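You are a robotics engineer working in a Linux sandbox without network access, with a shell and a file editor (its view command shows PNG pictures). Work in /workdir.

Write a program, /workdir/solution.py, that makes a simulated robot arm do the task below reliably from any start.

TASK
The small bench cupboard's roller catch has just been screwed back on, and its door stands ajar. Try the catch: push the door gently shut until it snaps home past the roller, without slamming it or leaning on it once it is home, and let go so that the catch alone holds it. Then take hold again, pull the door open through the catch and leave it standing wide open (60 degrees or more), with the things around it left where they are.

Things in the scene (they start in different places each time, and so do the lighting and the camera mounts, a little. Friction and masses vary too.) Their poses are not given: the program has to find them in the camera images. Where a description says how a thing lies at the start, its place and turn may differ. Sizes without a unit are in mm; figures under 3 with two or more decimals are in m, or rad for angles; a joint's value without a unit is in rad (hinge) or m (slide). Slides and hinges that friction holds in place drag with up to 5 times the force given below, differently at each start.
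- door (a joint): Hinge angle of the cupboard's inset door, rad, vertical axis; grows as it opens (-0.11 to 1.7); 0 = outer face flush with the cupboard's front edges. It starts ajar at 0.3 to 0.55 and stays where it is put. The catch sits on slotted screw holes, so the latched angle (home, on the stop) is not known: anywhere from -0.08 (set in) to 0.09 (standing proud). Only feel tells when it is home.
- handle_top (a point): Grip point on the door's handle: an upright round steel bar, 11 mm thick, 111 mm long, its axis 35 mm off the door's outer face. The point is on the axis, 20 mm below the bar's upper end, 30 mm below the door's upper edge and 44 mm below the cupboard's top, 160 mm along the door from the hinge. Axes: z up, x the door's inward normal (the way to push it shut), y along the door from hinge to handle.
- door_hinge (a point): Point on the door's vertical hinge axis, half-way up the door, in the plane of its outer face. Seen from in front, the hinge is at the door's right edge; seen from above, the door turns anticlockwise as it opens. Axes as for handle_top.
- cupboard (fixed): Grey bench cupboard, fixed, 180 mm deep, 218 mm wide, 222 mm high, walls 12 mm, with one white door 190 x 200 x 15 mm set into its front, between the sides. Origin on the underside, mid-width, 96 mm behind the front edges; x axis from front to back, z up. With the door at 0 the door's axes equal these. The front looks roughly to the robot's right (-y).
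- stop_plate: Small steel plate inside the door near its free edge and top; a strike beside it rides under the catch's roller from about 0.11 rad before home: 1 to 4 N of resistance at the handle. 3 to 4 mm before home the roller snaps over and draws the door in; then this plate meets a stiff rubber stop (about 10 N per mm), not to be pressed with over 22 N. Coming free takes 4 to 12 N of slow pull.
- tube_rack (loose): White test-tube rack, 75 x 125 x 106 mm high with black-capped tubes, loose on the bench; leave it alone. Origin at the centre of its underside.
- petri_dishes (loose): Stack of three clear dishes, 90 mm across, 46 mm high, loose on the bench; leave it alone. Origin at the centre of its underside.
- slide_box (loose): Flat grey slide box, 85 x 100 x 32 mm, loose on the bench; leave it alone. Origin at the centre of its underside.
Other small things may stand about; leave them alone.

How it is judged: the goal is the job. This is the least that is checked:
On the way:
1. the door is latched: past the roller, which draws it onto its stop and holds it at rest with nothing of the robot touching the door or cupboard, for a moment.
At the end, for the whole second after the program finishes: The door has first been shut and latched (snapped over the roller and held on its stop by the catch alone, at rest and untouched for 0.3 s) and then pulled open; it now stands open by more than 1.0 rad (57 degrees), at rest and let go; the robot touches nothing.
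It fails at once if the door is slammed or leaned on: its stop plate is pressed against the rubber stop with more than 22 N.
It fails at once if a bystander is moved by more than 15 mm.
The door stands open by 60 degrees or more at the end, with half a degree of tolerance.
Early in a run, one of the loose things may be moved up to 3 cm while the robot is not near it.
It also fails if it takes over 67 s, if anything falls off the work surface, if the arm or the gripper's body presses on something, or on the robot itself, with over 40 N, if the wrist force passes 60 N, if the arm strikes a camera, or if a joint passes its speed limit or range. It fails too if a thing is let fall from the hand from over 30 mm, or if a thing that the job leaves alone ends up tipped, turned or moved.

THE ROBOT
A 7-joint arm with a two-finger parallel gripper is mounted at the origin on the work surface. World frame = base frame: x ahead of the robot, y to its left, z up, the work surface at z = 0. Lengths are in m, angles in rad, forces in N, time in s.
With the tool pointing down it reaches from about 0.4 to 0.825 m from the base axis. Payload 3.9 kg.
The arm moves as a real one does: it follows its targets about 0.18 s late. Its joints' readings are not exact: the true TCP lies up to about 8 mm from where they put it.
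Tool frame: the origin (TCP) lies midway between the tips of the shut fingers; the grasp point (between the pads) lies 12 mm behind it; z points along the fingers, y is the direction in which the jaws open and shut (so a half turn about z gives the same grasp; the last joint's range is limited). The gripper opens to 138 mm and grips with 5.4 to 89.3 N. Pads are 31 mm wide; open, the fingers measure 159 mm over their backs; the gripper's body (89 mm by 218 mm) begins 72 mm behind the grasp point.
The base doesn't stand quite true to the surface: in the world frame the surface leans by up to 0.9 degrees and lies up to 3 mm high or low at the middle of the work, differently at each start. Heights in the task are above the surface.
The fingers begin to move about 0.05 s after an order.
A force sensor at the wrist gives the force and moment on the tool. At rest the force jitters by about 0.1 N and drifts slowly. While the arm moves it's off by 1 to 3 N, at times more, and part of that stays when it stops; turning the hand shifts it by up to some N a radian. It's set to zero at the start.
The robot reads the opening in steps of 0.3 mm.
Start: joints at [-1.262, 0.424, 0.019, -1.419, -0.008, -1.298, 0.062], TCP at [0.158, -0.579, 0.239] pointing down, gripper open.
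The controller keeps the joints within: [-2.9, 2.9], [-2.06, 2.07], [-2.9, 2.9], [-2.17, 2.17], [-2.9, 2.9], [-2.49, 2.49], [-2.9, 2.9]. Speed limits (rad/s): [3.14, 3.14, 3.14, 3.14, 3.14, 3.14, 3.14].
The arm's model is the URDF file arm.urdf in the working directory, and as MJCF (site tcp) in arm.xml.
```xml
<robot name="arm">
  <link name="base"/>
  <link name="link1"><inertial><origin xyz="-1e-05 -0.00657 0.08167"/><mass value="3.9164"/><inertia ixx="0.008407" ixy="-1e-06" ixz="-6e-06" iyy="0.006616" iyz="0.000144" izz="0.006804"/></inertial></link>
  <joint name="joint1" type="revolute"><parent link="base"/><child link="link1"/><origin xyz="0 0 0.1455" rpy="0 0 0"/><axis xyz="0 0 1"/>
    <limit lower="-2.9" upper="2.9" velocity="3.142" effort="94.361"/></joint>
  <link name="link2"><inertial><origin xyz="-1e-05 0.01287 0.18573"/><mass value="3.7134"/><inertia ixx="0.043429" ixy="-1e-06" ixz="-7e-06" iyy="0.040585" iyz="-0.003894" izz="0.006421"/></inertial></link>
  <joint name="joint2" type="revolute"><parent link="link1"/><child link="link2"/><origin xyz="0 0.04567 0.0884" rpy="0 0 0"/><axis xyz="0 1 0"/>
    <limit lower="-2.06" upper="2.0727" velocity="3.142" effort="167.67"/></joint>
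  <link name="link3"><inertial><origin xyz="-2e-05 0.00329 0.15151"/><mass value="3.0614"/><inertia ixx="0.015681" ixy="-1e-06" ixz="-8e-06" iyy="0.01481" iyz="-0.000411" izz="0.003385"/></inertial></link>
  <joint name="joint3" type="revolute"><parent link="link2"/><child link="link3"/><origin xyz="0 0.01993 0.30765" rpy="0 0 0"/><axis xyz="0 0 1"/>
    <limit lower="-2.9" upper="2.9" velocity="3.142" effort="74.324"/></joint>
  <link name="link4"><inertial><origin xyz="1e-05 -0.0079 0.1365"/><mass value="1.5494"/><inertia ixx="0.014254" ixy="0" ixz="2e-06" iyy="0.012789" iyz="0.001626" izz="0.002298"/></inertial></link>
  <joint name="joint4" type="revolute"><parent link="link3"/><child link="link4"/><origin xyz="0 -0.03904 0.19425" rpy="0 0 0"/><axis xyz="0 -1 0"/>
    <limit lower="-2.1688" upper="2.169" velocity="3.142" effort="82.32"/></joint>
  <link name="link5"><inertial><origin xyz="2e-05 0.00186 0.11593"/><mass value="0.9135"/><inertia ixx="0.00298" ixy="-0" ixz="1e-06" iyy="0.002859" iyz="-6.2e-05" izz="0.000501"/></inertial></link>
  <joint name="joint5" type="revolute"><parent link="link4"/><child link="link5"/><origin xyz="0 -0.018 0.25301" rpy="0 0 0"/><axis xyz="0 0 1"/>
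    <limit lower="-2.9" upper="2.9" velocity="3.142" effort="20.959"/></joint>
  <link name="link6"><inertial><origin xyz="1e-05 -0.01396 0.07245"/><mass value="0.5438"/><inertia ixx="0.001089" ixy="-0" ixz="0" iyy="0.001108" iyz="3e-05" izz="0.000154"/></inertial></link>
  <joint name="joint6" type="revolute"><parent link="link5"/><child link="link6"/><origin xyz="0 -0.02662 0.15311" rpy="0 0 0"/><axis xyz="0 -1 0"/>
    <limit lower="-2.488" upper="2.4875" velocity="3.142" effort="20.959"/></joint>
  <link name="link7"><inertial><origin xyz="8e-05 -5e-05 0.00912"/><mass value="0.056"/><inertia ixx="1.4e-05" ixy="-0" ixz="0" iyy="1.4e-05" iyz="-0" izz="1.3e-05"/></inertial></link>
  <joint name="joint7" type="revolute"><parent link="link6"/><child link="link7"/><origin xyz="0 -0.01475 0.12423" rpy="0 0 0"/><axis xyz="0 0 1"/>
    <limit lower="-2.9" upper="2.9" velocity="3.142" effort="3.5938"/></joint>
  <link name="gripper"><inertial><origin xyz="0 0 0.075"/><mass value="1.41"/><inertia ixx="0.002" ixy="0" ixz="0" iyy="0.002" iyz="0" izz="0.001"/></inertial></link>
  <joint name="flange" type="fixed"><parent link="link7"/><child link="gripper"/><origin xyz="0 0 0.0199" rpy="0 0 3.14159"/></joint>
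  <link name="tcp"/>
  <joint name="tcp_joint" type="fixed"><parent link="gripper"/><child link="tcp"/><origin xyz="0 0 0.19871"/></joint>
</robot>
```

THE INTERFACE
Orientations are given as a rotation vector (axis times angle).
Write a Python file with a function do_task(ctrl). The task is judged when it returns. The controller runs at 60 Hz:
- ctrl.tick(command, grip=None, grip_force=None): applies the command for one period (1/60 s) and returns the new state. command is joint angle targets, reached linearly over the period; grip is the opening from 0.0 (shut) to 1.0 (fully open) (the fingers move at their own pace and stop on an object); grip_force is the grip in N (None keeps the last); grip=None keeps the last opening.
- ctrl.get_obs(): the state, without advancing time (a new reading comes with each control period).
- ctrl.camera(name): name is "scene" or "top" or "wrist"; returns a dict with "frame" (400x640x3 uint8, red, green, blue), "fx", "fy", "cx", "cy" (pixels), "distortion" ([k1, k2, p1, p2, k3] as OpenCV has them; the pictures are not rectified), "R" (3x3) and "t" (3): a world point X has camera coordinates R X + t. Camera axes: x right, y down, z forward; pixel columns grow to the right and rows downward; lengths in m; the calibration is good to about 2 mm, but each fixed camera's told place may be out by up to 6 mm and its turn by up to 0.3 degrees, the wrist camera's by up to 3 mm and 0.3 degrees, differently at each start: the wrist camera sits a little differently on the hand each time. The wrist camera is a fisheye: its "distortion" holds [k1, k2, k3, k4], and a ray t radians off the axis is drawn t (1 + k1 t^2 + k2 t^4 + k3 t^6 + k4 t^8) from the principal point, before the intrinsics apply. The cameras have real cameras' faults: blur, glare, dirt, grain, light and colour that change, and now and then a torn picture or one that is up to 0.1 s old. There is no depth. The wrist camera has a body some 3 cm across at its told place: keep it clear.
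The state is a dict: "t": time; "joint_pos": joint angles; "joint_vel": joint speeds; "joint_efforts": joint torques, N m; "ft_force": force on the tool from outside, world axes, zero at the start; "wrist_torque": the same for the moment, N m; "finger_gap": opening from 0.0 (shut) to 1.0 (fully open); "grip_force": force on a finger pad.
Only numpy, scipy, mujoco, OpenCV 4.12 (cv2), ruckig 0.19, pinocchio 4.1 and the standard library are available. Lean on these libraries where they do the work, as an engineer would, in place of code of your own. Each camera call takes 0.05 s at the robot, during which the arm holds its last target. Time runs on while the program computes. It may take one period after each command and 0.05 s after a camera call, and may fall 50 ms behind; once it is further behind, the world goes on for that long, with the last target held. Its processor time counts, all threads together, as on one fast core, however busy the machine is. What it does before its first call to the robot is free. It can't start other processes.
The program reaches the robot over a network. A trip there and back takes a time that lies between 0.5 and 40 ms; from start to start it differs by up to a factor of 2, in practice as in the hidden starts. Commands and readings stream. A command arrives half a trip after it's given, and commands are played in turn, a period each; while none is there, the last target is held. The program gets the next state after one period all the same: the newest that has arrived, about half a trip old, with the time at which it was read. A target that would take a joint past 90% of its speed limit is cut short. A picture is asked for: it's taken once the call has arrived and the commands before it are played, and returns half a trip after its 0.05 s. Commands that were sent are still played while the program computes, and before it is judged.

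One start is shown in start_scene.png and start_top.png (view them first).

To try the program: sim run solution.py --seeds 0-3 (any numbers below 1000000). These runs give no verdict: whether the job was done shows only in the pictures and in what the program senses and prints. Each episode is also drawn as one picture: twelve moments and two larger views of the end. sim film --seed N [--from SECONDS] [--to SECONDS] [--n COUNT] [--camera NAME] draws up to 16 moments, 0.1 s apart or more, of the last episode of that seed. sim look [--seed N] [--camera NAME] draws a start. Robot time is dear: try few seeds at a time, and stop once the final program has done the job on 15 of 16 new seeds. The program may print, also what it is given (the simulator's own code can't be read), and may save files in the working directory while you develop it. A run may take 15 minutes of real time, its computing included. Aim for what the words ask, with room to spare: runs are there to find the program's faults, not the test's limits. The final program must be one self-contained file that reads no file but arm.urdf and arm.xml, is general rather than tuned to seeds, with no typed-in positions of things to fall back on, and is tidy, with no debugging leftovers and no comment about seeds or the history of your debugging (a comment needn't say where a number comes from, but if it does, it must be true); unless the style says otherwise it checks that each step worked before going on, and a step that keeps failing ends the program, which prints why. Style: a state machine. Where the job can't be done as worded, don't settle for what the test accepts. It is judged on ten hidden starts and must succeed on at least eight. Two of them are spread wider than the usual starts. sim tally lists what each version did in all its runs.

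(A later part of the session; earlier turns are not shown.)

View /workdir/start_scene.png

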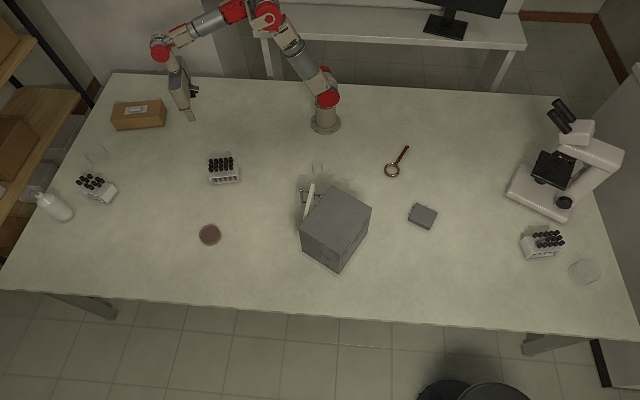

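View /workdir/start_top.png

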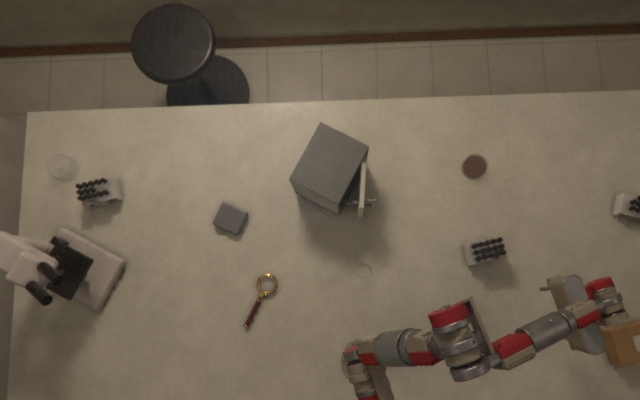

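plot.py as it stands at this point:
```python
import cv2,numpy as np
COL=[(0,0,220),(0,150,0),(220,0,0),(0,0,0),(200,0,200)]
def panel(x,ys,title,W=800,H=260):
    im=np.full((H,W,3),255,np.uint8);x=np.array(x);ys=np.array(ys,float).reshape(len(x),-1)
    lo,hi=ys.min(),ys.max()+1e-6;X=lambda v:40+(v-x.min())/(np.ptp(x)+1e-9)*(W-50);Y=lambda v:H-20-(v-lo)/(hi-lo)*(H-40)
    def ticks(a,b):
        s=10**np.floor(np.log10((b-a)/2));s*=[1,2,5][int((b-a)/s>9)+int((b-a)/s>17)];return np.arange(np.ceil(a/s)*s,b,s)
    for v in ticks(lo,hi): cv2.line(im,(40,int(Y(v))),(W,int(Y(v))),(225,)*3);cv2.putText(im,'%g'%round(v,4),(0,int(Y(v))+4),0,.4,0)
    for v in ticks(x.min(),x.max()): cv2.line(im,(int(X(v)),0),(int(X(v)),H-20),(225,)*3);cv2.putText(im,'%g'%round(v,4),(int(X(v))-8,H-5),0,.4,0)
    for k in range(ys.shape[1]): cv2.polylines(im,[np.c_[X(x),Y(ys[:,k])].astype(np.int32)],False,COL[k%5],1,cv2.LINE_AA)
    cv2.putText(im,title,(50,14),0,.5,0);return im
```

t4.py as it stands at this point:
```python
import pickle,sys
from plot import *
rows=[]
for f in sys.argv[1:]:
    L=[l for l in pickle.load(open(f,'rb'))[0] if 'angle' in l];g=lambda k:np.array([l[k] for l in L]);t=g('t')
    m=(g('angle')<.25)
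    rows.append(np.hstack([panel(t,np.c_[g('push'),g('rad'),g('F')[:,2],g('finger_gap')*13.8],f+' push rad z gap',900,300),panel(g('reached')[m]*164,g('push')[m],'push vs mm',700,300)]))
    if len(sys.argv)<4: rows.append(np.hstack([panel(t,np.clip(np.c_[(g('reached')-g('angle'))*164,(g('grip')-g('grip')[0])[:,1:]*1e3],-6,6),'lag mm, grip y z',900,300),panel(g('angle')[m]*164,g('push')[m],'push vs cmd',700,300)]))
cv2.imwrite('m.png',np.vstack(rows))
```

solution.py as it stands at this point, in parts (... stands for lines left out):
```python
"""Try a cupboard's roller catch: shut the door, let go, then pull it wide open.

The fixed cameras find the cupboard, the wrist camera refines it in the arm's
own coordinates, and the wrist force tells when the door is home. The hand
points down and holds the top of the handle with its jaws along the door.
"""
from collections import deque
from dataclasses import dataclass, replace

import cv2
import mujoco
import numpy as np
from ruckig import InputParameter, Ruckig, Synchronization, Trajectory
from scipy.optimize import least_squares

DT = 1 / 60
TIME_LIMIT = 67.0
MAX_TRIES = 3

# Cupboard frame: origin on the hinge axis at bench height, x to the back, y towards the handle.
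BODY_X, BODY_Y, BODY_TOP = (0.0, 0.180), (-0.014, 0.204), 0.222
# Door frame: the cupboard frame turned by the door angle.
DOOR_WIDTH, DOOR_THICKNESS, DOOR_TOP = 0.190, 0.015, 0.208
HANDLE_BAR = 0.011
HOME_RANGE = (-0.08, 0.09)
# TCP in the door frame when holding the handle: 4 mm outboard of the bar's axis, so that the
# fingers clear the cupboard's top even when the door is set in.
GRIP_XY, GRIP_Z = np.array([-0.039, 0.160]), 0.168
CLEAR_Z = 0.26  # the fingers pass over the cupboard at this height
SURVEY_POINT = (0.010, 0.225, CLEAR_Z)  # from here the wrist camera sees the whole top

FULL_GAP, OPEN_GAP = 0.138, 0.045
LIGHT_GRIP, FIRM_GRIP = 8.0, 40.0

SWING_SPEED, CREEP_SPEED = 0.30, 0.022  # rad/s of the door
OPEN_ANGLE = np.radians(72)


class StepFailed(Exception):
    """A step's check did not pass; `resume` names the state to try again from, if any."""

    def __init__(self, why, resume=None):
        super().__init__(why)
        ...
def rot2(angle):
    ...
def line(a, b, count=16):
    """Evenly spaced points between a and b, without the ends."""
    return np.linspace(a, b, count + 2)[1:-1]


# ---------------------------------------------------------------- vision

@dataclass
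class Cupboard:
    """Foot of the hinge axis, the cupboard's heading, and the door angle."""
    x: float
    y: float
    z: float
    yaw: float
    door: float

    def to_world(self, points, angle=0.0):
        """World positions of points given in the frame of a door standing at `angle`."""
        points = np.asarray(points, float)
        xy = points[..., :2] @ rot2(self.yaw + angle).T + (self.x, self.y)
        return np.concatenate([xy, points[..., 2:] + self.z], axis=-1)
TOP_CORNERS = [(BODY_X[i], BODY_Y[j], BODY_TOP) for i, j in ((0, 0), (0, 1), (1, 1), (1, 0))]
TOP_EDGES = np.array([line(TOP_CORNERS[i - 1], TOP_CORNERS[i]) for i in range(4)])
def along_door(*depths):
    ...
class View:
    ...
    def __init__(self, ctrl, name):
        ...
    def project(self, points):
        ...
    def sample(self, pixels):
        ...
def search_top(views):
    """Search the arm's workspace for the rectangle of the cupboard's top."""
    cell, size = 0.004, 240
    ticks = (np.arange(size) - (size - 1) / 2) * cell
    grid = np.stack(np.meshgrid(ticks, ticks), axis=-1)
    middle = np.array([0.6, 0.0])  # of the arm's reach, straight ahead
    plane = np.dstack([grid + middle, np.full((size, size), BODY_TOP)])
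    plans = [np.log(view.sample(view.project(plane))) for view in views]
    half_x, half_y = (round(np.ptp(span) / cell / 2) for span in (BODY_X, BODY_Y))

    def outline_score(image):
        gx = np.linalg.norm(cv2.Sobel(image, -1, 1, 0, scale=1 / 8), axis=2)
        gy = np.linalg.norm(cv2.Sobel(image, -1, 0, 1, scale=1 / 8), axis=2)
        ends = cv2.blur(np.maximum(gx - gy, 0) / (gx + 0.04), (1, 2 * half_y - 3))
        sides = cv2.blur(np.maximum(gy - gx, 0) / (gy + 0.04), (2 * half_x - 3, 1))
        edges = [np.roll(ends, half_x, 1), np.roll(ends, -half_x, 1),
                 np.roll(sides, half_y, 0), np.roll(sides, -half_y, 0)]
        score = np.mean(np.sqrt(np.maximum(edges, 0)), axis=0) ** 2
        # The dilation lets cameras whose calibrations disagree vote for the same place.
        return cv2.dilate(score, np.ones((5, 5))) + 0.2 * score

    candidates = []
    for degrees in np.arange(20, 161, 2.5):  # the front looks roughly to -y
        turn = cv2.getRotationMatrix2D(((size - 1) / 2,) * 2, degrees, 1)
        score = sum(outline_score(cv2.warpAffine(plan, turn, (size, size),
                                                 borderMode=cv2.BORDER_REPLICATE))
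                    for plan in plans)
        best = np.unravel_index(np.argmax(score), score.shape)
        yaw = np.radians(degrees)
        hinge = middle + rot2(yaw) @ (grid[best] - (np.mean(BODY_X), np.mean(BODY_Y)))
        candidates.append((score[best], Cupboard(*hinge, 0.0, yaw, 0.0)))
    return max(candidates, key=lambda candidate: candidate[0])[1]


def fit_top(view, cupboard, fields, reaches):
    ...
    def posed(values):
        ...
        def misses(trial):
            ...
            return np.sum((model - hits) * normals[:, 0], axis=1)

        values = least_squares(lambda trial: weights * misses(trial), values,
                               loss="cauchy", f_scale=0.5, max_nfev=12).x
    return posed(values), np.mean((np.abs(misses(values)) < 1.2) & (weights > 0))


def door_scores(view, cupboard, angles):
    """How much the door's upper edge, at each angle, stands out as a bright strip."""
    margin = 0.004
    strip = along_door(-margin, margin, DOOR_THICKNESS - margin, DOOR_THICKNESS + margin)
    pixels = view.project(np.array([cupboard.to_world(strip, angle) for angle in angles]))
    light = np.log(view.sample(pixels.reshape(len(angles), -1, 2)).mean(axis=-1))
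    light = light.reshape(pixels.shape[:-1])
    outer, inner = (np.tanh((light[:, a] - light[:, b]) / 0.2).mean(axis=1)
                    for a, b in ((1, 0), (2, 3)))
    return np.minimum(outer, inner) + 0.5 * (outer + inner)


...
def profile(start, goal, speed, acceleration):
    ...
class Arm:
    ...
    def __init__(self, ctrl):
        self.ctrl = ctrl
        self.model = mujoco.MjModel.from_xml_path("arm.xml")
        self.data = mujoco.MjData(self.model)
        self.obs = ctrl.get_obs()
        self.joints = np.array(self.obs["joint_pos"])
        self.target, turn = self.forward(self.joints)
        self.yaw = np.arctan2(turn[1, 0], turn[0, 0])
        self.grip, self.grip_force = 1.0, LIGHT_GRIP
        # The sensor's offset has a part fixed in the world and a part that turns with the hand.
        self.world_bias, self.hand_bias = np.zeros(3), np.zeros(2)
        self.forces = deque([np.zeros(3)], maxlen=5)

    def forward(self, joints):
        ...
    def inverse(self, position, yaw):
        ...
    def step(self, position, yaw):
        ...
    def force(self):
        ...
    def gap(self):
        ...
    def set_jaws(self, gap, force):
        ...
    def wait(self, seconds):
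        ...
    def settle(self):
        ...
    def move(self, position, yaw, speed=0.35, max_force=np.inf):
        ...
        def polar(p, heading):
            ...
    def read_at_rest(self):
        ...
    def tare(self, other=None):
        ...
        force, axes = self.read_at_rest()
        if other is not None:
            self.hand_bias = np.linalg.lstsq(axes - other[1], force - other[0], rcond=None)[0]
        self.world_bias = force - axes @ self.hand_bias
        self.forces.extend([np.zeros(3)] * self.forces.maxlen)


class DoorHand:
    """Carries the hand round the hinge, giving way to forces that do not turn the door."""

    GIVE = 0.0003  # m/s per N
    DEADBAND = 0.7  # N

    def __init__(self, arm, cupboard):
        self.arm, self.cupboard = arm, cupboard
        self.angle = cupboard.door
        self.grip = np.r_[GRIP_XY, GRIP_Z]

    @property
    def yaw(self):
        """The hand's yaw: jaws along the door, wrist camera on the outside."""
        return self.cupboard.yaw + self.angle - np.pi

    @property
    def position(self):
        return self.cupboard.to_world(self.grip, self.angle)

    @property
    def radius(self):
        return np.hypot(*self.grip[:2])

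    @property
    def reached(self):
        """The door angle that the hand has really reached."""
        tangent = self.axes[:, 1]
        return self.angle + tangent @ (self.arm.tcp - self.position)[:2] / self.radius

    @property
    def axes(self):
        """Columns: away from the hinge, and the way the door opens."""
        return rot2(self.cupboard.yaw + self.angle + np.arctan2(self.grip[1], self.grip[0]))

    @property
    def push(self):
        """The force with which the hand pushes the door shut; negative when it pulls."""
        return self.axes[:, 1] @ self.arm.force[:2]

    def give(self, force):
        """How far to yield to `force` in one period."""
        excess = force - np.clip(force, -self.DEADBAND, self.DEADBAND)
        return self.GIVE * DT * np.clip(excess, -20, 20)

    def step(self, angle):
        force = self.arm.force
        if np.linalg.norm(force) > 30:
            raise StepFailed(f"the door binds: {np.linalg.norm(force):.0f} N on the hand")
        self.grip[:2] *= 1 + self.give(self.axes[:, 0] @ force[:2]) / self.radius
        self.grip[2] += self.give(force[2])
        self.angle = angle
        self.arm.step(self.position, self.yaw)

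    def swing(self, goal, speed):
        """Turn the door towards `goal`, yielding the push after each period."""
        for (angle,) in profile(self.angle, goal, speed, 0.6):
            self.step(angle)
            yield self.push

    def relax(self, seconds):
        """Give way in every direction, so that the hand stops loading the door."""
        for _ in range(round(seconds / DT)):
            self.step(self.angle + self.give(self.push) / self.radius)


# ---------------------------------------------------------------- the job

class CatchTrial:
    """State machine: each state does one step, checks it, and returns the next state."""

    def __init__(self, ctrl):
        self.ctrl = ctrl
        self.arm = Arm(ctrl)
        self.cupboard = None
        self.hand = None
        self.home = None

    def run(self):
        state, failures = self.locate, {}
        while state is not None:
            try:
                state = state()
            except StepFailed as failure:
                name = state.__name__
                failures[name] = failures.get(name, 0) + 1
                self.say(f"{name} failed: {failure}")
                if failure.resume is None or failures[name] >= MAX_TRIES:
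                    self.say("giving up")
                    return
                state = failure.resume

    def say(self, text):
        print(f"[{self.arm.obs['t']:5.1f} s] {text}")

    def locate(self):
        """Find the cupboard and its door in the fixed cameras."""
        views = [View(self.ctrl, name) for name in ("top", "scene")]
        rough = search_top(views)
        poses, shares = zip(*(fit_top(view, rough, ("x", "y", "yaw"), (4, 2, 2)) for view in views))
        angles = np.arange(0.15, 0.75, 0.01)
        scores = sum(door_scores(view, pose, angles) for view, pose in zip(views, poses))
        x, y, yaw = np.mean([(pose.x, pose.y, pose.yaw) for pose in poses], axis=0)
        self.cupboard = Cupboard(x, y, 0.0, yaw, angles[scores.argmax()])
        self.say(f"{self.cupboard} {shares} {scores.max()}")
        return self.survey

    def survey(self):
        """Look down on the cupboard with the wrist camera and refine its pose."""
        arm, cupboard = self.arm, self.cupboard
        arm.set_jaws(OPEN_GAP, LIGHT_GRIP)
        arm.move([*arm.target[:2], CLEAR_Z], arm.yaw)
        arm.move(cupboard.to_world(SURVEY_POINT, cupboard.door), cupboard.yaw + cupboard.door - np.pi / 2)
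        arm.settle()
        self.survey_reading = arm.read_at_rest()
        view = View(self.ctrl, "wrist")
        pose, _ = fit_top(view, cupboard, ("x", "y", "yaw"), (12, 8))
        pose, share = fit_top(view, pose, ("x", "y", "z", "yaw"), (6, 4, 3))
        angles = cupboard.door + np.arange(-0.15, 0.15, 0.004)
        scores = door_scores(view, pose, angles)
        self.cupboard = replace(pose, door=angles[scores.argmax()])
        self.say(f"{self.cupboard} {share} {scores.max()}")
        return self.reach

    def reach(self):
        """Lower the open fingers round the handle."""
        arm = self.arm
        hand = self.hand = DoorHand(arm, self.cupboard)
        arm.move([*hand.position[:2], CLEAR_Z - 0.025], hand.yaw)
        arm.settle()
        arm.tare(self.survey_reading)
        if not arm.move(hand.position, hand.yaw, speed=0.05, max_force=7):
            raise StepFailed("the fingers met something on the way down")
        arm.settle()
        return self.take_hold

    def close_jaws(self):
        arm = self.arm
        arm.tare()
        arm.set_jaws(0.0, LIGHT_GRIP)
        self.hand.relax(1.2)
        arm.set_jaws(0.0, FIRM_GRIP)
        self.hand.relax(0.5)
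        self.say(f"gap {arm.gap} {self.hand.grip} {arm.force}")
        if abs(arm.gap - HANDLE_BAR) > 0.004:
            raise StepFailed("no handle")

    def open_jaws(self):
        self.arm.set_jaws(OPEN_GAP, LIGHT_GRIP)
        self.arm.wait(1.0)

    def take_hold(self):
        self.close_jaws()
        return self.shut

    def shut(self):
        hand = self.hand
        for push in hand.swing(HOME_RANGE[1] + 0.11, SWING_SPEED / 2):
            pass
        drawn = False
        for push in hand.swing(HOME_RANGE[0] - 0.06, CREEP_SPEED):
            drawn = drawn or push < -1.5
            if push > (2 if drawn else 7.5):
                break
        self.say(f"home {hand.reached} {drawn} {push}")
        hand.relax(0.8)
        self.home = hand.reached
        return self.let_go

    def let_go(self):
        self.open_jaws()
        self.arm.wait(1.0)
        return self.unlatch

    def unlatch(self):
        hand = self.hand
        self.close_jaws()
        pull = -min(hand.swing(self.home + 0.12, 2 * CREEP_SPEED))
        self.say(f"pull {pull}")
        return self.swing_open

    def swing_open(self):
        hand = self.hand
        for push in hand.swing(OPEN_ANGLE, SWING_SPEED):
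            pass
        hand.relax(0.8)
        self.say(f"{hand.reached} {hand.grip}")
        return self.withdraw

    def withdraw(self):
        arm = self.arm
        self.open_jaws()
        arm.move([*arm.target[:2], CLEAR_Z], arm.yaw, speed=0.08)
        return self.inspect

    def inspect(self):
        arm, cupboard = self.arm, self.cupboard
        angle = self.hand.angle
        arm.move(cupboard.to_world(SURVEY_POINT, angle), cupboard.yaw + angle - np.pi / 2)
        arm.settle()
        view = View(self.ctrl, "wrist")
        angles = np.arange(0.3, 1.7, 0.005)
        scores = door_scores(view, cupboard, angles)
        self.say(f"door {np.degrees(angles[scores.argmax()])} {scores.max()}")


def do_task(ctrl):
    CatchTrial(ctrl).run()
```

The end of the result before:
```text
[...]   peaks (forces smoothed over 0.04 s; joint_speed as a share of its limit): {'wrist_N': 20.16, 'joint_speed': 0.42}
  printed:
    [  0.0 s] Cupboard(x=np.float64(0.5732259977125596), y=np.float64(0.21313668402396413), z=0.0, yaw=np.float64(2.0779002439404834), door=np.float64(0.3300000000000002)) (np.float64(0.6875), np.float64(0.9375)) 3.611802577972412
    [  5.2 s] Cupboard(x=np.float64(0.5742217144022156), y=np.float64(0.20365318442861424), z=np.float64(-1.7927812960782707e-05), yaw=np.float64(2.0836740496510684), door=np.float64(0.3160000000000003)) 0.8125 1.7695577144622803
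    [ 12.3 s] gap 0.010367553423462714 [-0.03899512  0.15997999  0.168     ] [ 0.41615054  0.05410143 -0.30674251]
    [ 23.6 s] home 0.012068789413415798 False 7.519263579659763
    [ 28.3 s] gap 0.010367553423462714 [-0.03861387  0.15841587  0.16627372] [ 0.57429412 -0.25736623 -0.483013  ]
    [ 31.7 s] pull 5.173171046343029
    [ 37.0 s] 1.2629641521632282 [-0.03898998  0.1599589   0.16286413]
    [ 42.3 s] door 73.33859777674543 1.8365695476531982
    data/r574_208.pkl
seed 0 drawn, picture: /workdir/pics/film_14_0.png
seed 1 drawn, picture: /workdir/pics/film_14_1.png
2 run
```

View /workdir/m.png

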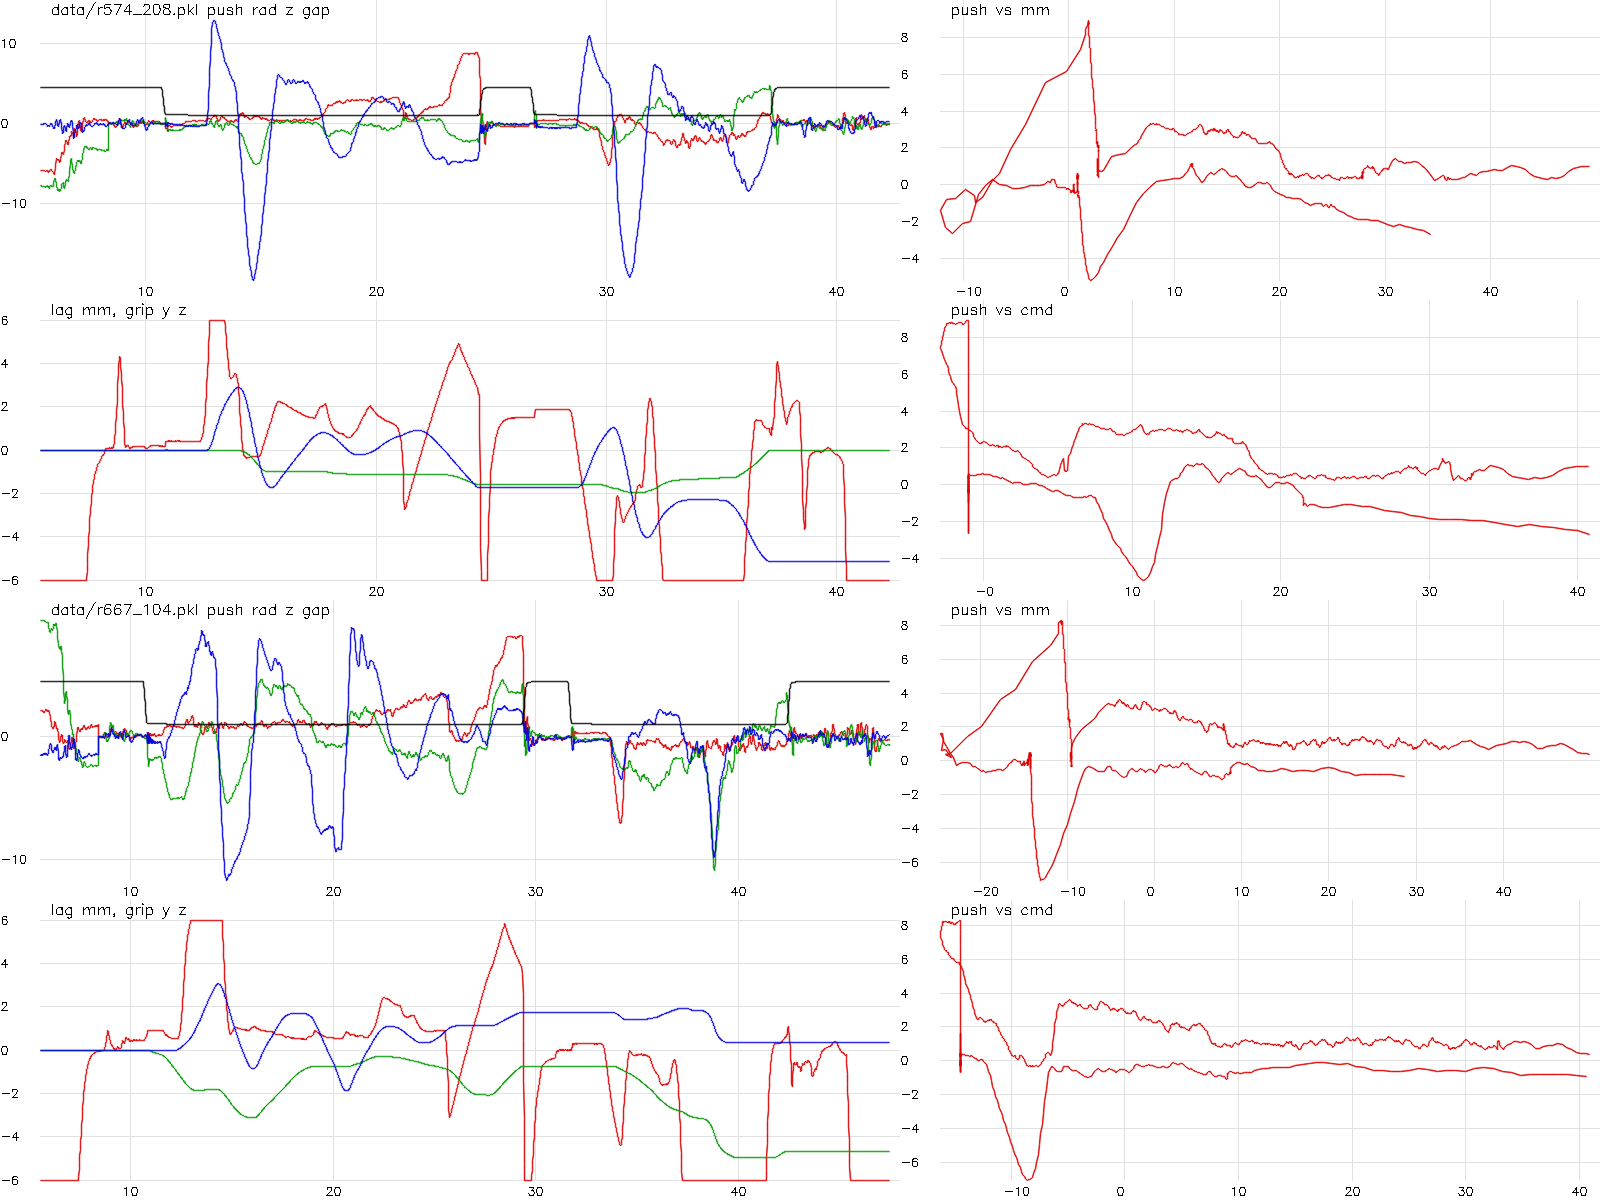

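```bash
cd /workdir; cat > t5.py <<'E'
import pickle,sys,mujoco
from plot import *
np.set_printoptions(precision=2,suppress=True,linewidth=150)
m=mujoco.MjModel.from_xml_path('arm.xml');D=mujoco.MjData(m)
rows=[]
for f in sys.argv[1:]:
    L=[l for l in pickle.load(open(f,'rb'))[0] if 'angle' in l and 8<l['t']<42];g=lambda k:np.array([l[k] for l in L]);t=g('t')
    q,qc,v,tau=g('joint_pos'),g('q'),g('joint_vel'),g('joint_efforts').copy()
    for i in range(len(t)):
        D.qpos[:]=q[i];mujoco.mj_forward(m,D);tau[i]-=D.qfrc_bias
    for j in range(6):
        best=[]
        for dl in range(0,14):
          for a in (1,.5,.3,.2,.15,.1):
            from scipy.signal import lfilter
            r=np.r_[[qc[0,j]]*dl,qc[:len(t)-dl,j]];r=lfilter([a],[1,a-1],r-r[0])+r[0];e=r-q[:,j]
            A=np.c_[e,np.cumsum(e)/60,v[:,j],np.gradient(r)*60,np.ones(len(t)),t-20]
            x=np.linalg.lstsq(A,tau[:,j])[0];best.append((np.std(A@x-tau[:,j]),dl,a,x))
        b=min(best,key=lambda b:b[0]);print(j,np.std(tau[:,j]).round(2),round(b[0],2),b[1:])
    k=(t>19)&(t<32)
    rows.append(np.hstack([panel(t[k],np.c_[g('push'),tau[:,0],(qc-q)[:,0]*500,(q[:,0]-q[k,0][-1]).clip(-.02,.02)*500][k],'push tau1 err1 q1',800,400),panel(t,np.c_[tau[:,1],tau[:,3],(qc-q)[:,1].clip(-.02,.02)*500,(qc-q)[:,3].clip(-.02,.02)*500],'tau2 tau4 e2 e4',800,400)]))
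cv2.imwrite('m.png',np.vstack(rows))
E
python t5.py data/r*.pkl
```

View /workdir/m.png

View /workdir/pics/film_14_0.png

```text
0 2.44 2.02 (13, 0.1, array([-19.39,  38.71,   8.79,  52.73,   0.68,  -0.06]))
1 10.62 4.52 (6, 0.15, array([1255.42, 3567.45,  -53.74,  122.95,   14.34,    0.13]))
2 2.69 2.25 (0, 1, array([ 45.85, 483.7 ,  26.96,   0.  ,  -1.54,  -0.05]))
3 6.52 2.6 (9, 0.3, array([ 339.65, 1060.75,  -35.73,   58.74,    1.11,    0.39]))
4 0.96 0.74 (13, 0.1, array([216.58, -46.95,   4.52, 439.14,   0.19,   0.04]))
5 0.74 0.51 (9, 0.3, array([107.96, 163.56,   2.94,  -1.82,   1.43,   0.06]))
0 2.59 1.7 (11, 0.3, array([-111.93,  617.3 ,    0.3 ,   43.47,   -0.67,   -0.07]))
1 10.28 6.48 (5, 0.1, array([2477.71, 1584.39,  170.37, -319.33,   14.21,   -0.47]))
2 2.79 1.92 (0, 1, array([ 562.75, 1386.69,    2.64,   -0.  ,   -3.22,   -0.29]))
3 6.65 5.84 (7, 0.1, array([ -2.9 , 329.04,   3.65,  86.21,  -0.25,  -0.18]))
4 0.87 0.74 (13, 0.1, array([155.53,   3.61,   2.46, 570.18,   0.05,   0.01]))
5 1.22 0.78 (13, 0.3, array([248.52,  94.35,   4.24,  14.67,   0.32,  -0.04]))
```

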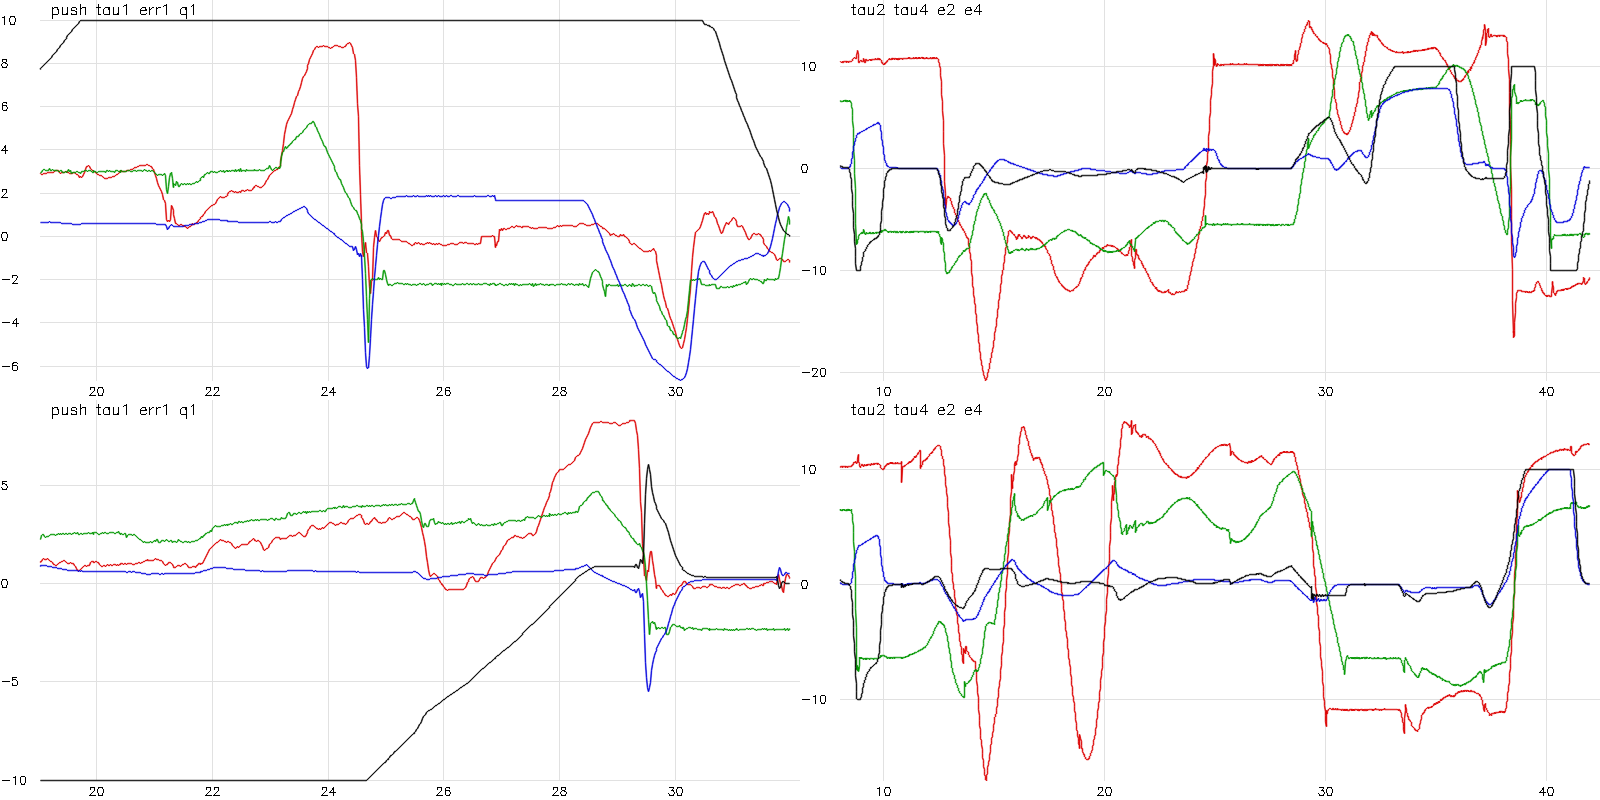

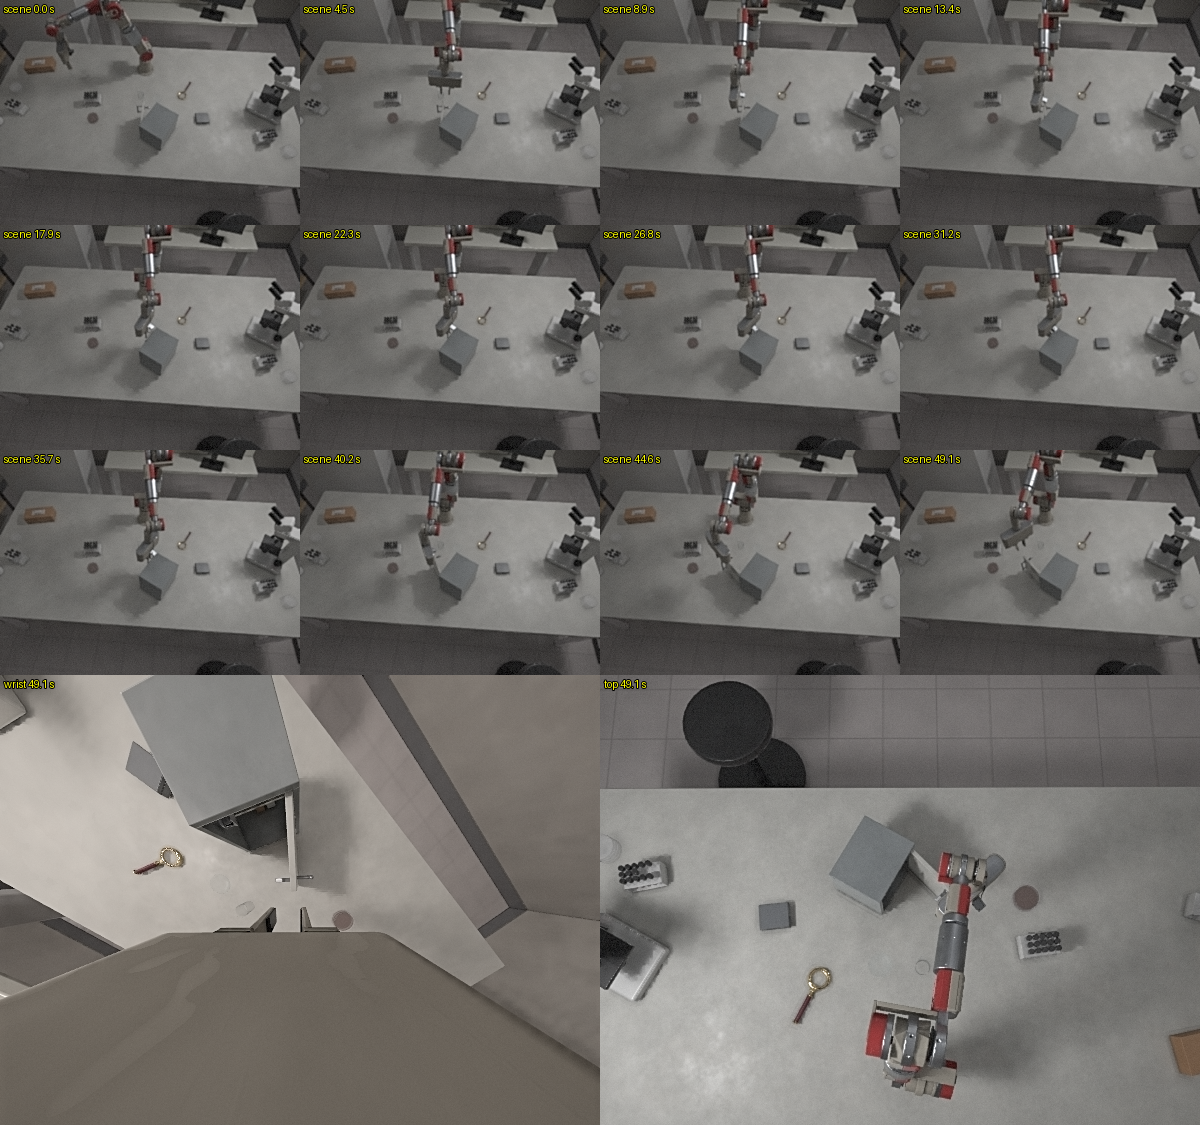

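```bash
cd /workdir; cat > edit.py <<'E'
s=open('solution.py').read()
s=s.replace('''LIGHT_GRIP, FIRM_GRIP = 8.0, 40.0

SWING_SPEED, CREEP_SPEED = 0.30, 0.022  # rad/s of the door
OPEN_ANGLE = np.radians(72)
''','''TOUCH_GRIP, LIGHT_GRIP, FIRM_GRIP = 6.0, 12.0, 40.0  # N

SHUT_SPEED, CREEP_SPEED, PULL_SPEED, OPEN_SPEED = 0.12, 0.022, 0.04, 0.25  # rad/s of the door
ANGLE_DOUBT = 0.06  # how far the hand's idea of the door angle may be out
ROLLER_SPAN, ROLLER_FORCE = 0.11, 4.0  # rad before home, and N at most
OPEN_ANGLE, LEAST_OPEN = np.radians(72), np.radians(64)
''')
s=s.replace("TIME_LIMIT = 67.0\n","")
s=s.replace('''"""Search the arm's workspace for the rectangle of the cupboard's top."""''','''"""The two likeliest poses of the cupboard's top, a rectangle, in the arm's workspace."""''')
s=s.replace('''    return max(candidates, key=lambda candidate: candidate[0])[1]
''','''    ranked = [pose for _, pose in sorted(candidates, key=lambda candidate: -candidate[0])]
    return ranked[0], next(pose for pose in ranked if abs(pose.yaw - ranked[0].yaw) > 0.5)
''')
s=s.replace('''def door_scores(''','''def fit_fixed(views, rough):
    """Refine a rough pose in each fixed camera and average. Returns the pose, the share of
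    the top's edges that were seen, and the door's score."""
    poses, shares = zip(*(fit_top(view, rough, ("x", "y", "yaw"), (4, 2, 2)) for view in views))
    angles = np.arange(0.15, 0.75, 0.01)
    scores = np.mean([door_scores(view, pose, angles) for view, pose in zip(views, poses)], axis=0)
    x, y, yaw = np.mean([(pose.x, pose.y, pose.yaw) for pose in poses], axis=0)
    return Cupboard(x, y, 0.0, yaw, angles[scores.argmax()]), np.mean(shares), scores.max()


def door_scores(''')
s=s.replace('''    door: float

''','''    door: float

    def __str__(self):
        return (f"hinge at ({self.x:.3f}, {self.y:.3f}, {self.z:.3f}), "
                f"yaw {self.yaw:.3f}, door {self.door:.3f}")

''')
s=s.replace("        self.yaw = np.arctan2(turn[1, 0], turn[0, 0])","        self.tcp, self.turn = self.target, turn\n        self.yaw = np.arctan2(turn[1, 0], turn[0, 0])")
s=s.replace("1.0, LIGHT_GRIP\n","1.0, TOUCH_GRIP\n")
s=s[:s.index('class DoorHand')]+'''class DoorHand:
    """Carries the hand round the hinge, giving way to forces that do not turn the door."""

    CREEP = 0.00012  # m/s per N
    SPRING = 0.00010  # m per N
    DEADBAND = 0.7  # N
    MAX_FORCE = 35.0  # N

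    def __init__(self, arm, cupboard):
        self.arm, self.cupboard = arm, cupboard
        self.angle = cupboard.door
        self.grip = np.r_[GRIP_XY, GRIP_Z]
        self.load = np.zeros(2)  # away from the hinge, and up

    @property
    def yaw(self):
        """The hand's yaw: jaws along the door, wrist camera on the outside."""
        return self.cupboard.yaw + self.angle - np.pi

    @property
    def position(self):
        return self.cupboard.to_world(self.grip, self.angle)

    @property
    def radius(self):
        return np.hypot(*self.grip[:2])

    @property
    def axes(self):
        """Columns: away from the hinge, and the way the door opens."""
        return rot2(self.cupboard.yaw + self.angle + np.arctan2(self.grip[1], self.grip[0]))

    @property
    def reached(self):
        """The door angle at which the hand really is; the arm lags and yields to force."""
        return self.angle + self.axes[:, 1] @ (self.arm.tcp - self.position)[:2] / self.radius

    @property
    def push(self):
        """The force with which the hand pushes the door shut; negative when it pulls."""
        return self.axes[:, 1] @ self.arm.force[:2]

    def step(self, angle):
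        force = self.arm.force
        if np.linalg.norm(force) > self.MAX_FORCE:
            raise StepFailed(f"the door binds, with {np.linalg.norm(force):.0f} N on the hand")
        load = np.array([self.axes[:, 0] @ force[:2], force[2]])
        load -= np.clip(load, -self.DEADBAND, self.DEADBAND)
        outward, upward = self.CREEP * DT * load + self.SPRING * (load - self.load)
        self.load = load
        self.grip[:2] *= 1 + outward / self.radius
        self.grip[2] += upward
        self.angle = angle
        self.arm.step(self.position, self.yaw)

    def hold(self, seconds):
        for _ in range(round(seconds / DT)):
            self.step(self.angle)

    def swing(self, goal, speed):
        """Turn the door towards `goal`, yielding the push after each period."""
        for (angle,) in profile(self.angle, goal, speed, 0.3):
            self.step(angle)
            yield self.push

    def unload(self):
        """Back off until the hand no longer pushes or pulls, so it won't spring when it opens."""
        way = np.sign(self.push)
        for _ in range(round(1.5 / DT)):
            if way * self.push < 1.0:
                return
            self.step(self.angle + way * 0.06 * DT)

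    def close(self, force):
        """Centre the jaws on the bar with a touch, then grip. True if they hold the bar."""
        self.arm.tare()
        self.arm.set_jaws(0.0, TOUCH_GRIP)
        self.hold(0.9)
        self.arm.set_jaws(0.0, force)
        self.hold(0.3)
        return self.holds_bar()

    def holds_bar(self):
        return abs(self.arm.gap - HANDLE_BAR) < 0.004

    def release(self):
        """Open the jaws without jolting the door. True once they are clear of the bar."""
        self.unload()
        self.arm.set_jaws(OPEN_GAP, LIGHT_GRIP)
        self.hold(0.6)
        return self.arm.gap > OPEN_GAP - 0.005

    def go_to(self, angle):
        """Move the open hand to the grip point of a door standing at `angle`."""
        self.angle, self.grip[2] = angle, GRIP_Z
        self.arm.move(self.position, self.yaw, speed=0.03)
        self.arm.settle()


# ---------------------------------------------------------------- the job

class CatchTrial:
    """State machine: each state does one step, checks it, and returns the next state."""

    def __init__(self, ctrl):
        self.ctrl = ctrl
        self.arm = Arm(ctrl)
        self.cupboard = None
        self.hand = None
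        self.survey_reading = None  # of the force sensor
        self.drag = 0.0  # the hinge's friction, N at the handle
        self.home = None  # door angle on the stop
        self.tried = False  # the catch has held the door, and let it come free

    def run(self):
        state, failures = self.locate, Counter()
        while state is not None:
            try:
                state = state()
            except StepFailed as failure:
                name = state.__name__
                failures[name] += 1
                self.say(f"{name} failed: {failure}")
                if failure.resume is None or failures[name] >= MAX_TRIES:
                    self.say("giving up")
                    self.arm.set_jaws(OPEN_GAP, LIGHT_GRIP)
                    self.ctrl.tick(self.arm.joints, self.arm.grip, self.arm.grip_force)
                    return
                state = failure.resume

    def say(self, text):
        print(f"[{self.ctrl.get_obs()['t']:4.1f} s] {text}")

    def look_along_door(self, angle):
        """Take a wrist picture from beyond the door's free edge, looking towards the hinge."""
        arm, cupboard = self.arm, self.cupboard
        arm.set_jaws(OPEN_GAP, LIGHT_GRIP)
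        arm.move([*arm.target[:2], cupboard.z + CLEAR_Z], arm.yaw, speed=0.15)
        arm.move(cupboard.to_world(SURVEY_POINT, angle), cupboard.yaw + angle - np.pi / 2)
        arm.settle()
        self.survey_reading = arm.read_at_rest()
        return View(self.ctrl, "wrist")

    def locate(self):
        """Find the cupboard and its door in the fixed cameras."""
        views = [View(self.ctrl, name) for name in ("top", "scene")]
        pose, share, score = max((fit_fixed(views, rough) for rough in search_top(views)),
                                 key=lambda fit: fit[1] + 0.3 * fit[2])
        if share < MIN_EDGE_SHARE or score < MIN_DOOR_SCORE:
            raise StepFailed(f"no cupboard seen (edges {share:.2f}, door {score:.2f})", self.locate)
        self.cupboard = pose
        self.say(f"fixed cameras: {pose} (edges {share:.2f}, door {score:.2f})")
        return self.survey

    def survey(self):
        """Refine the pose and the door angle with the wrist camera."""
        known = self.cupboard
        view = self.look_along_door(known.door)
        pose, _ = fit_top(view, known, ("x", "y", "yaw"), (12, 8))
        pose, share = fit_top(view, pose, ("x", "y", "z", "yaw"), (6, 4, 3))
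        angles = known.door + np.arange(-0.2, 0.2, 0.004)
        scores = door_scores(view, pose, angles)
        shift = np.linalg.norm([pose.x - known.x, pose.y - known.y, pose.z - known.z])
        if share < MIN_EDGE_SHARE or scores.max() < MIN_DOOR_SCORE or shift > 0.03:
            raise StepFailed(f"the wrist picture does not fit (edges {share:.2f}, door "
                             f"{scores.max():.2f}, {shift * 1000:.0f} mm off)", self.survey)
        self.cupboard = replace(pose, door=angles[scores.argmax()])
        self.say(f"wrist camera: {self.cupboard} (edges {share:.2f}, door {scores.max():.2f})")
        return self.take_hold

    def take_hold(self):
        """Lower the open fingers round the handle and grip it."""
        arm = self.arm
        hand = self.hand = DoorHand(arm, self.cupboard)
        arm.move([*hand.position[:2], self.cupboard.z + BODY_TOP + 0.012], hand.yaw)
        arm.settle()
        arm.tare(self.survey_reading)
        if not arm.move(hand.position, hand.yaw, speed=0.05, max_force=7.0):
            raise StepFailed("the fingers met something on the way down", self.survey)
        arm.settle()
        if not hand.close(LIGHT_GRIP):
            hand.release()
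            raise StepFailed("the jaws missed the handle", self.survey)
        return self.swing_open if self.tried else self.swing_to

    def swing_to(self):
        """Swing the door to just short of the roller, and feel the hinge's drag on the way."""
        pushes = []
        for push in self.hand.swing(HOME_RANGE[1] + ROLLER_SPAN, SHUT_SPEED):
            pushes.append(push)
            if push > 12.0:
                raise StepFailed("something blocks the door")
        self.drag = np.clip(np.median(pushes), 0.0, 3.0)
        return self.latch

    def latch(self):
        """Creep over the roller until the door is felt to rest on its stop.

        When the roller snaps over it draws the hand ahead of its target, and after that a
        light push with no headway means home. Otherwise it takes more than the roller can give.
        """
        hand = self.hand
        trail = deque(maxlen=round(0.3 / DT))
        peak, snapped = 0.0, False
        for push in hand.swing(HOME_RANGE[0] - ANGLE_DOUBT - 0.04, CREEP_SPEED):
            trail.append(hand.reached)
            if hand.reached > HOME_RANGE[1] + ANGLE_DOUBT:
                continue
            peak = max(peak, push)
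            ahead = (hand.angle - hand.reached) * hand.radius
            snapped = snapped or (ahead > 0.001 and push < peak - 1.0)
            stalled = (trail[0] - trail[-1]) * hand.radius < 0.0005
            enough = self.drag + (2.0 if snapped else ROLLER_FORCE + 1.5)
            if (stalled and push > enough) or push > self.drag + ROLLER_FORCE + 4.0:
                self.home = hand.reached
                self.say(f"home at {self.home:.3f} rad with a push of {push:.1f} N "
                         f"(drag {self.drag:.1f} N, snap {'felt' if snapped else 'not felt'})")
                return self.let_go
        raise StepFailed("the door never met its stop")

    def let_go(self):
        """Leave the door to the catch, with the open fingers drawn back a little."""
        hand = self.hand
        if not hand.release():
            raise StepFailed("the jaws did not open", self.let_go)
        hand.go_to(self.home + 0.03)
        self.arm.wait(1.0)
        if np.linalg.norm(self.arm.force) > 3.0:
            raise StepFailed("the hand still touches something", self.let_go)
        return self.unlatch

    def unlatch(self):
        """Take hold again and pull through the catch; the pull shows that it was latched."""
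        hand = self.hand
        hand.go_to(self.home)
        if not hand.close(FIRM_GRIP):
            hand.release()
            self.cupboard = replace(self.cupboard, door=self.home + 0.1)
            raise StepFailed("the handle is not where it was left", self.survey)
        pull = 0.0
        for push in hand.swing(self.home + ROLLER_SPAN + 0.02, PULL_SPEED):
            pull = max(pull, -push)
            if pull > 20.0:
                hand.unload()
                raise StepFailed("the catch does not come free")
        self.arm.set_jaws(0.0, LIGHT_GRIP)
        if pull < 2.5:
            raise StepFailed(f"the catch was not holding (pull {pull:.1f} N)", self.latch)
        self.say(f"the catch held, and came free at {pull:.1f} N")
        self.tried = True
        return self.swing_open

    def swing_open(self):
        """Swing the door wide and let go of it."""
        hand = self.hand
        for push in hand.swing(OPEN_ANGLE, OPEN_SPEED):
            if push < -12.0:
                raise StepFailed("something blocks the door")
        hand.hold(0.6)
        self.cupboard = replace(self.cupboard, door=hand.reached)
        if not hand.release():
            raise StepFailed("the jaws did not open", self.swing_open)
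        return self.inspect

    def inspect(self):
        """Lift clear and see that the door stands wide open."""
        view = self.look_along_door(self.cupboard.door)
        angles = np.arange(HOME_RANGE[1], 1.7, 0.005)
        scores = door_scores(view, self.cupboard, angles)
        angle = angles[scores.argmax()]
        if scores.max() < MIN_DOOR_SCORE:
            raise StepFailed("the door cannot be made out", self.inspect)
        if angle < LEAST_OPEN:
            self.cupboard = replace(self.cupboard, door=angle)
            raise StepFailed(f"the door stands at only {np.degrees(angle):.0f} degrees", self.survey)
        self.say(f"done: the door stands open at {np.degrees(angle):.0f} degrees "
                 f"(door {scores.max():.2f})")
        return None


def do_task(ctrl):
    CatchTrial(ctrl).run()
'''
s=s.replace("from collections import deque","from collections import Counter, deque")
s=s.replace("FULL_GAP, OPEN_GAP =","MIN_EDGE_SHARE, MIN_DOOR_SCORE = 0.45, 0.4  # for a picture to be trusted\n\nFULL_GAP, OPEN_GAP =")
open('solution.py','w').write(s)
E
python edit.py; mkdir -p old; mv data/r*.pkl old; cat solution.py wrap.txt > dev.py; sim run dev.py --seeds 0-1; python t4.py data/r*.pkl
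```

View /workdir/m.png

```text
seed 0: ran (51.94 s, 0.53 s of it while the program computed)
  peaks (forces smoothed over 0.04 s; joint_speed as a share of its limit): {'wrist_N': 14.87, 'joint_speed': 0.4}
  printed:
    [ 0.8 s] fixed cameras: hinge at (0.665, 0.021, 0.000), yaw 1.047, door 0.500 (edges 0.94, door 1.37)
    [ 5.4 s] wrist camera: hinge at (0.668, 0.012, 0.005), yaw 1.045, door 0.500 (edges 0.80, door 1.66)
    [28.4 s] home at -0.066 rad with a push of 2.7 N (drag 0.7 N, snap felt)
    [38.6 s] the catch held, and came free at 5.9 N
    [50.5 s] done: the door stands open at 72 degrees (door 1.36)
    data/r667_104.pkl
seed 1: ran (45.48 s, 0.78 s of it while the program computed)
  peaks (forces smoothed over 0.04 s; joint_speed as a share of its limit): {'wrist_N': 11.97, 'joint_speed': 0.41}
  printed:
    [ 1.1 s] fixed cameras: hinge at (0.573, 0.213, 0.000), yaw 2.078, door 0.330 (edges 0.81, door 1.81)
    [ 5.6 s] wrist camera: hinge at (0.574, 0.204, -0.000), yaw 2.082, door 0.318 (edges 0.91, door 1.77)
    [23.0 s] home at 0.017 rad with a push of 2.6 N (drag 0.6 N, snap felt)
    [32.9 s] the catch held, and came free at 7.0 N
    [44.1 s] done: the door stands open at 73 degrees (door 1.84)
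    data/r574_208.pkl
seed 0 drawn, picture: /workdir/pics/film_16_0.png
seed 1 drawn, picture: /workdir/pics/film_16_1.png
2 run
```

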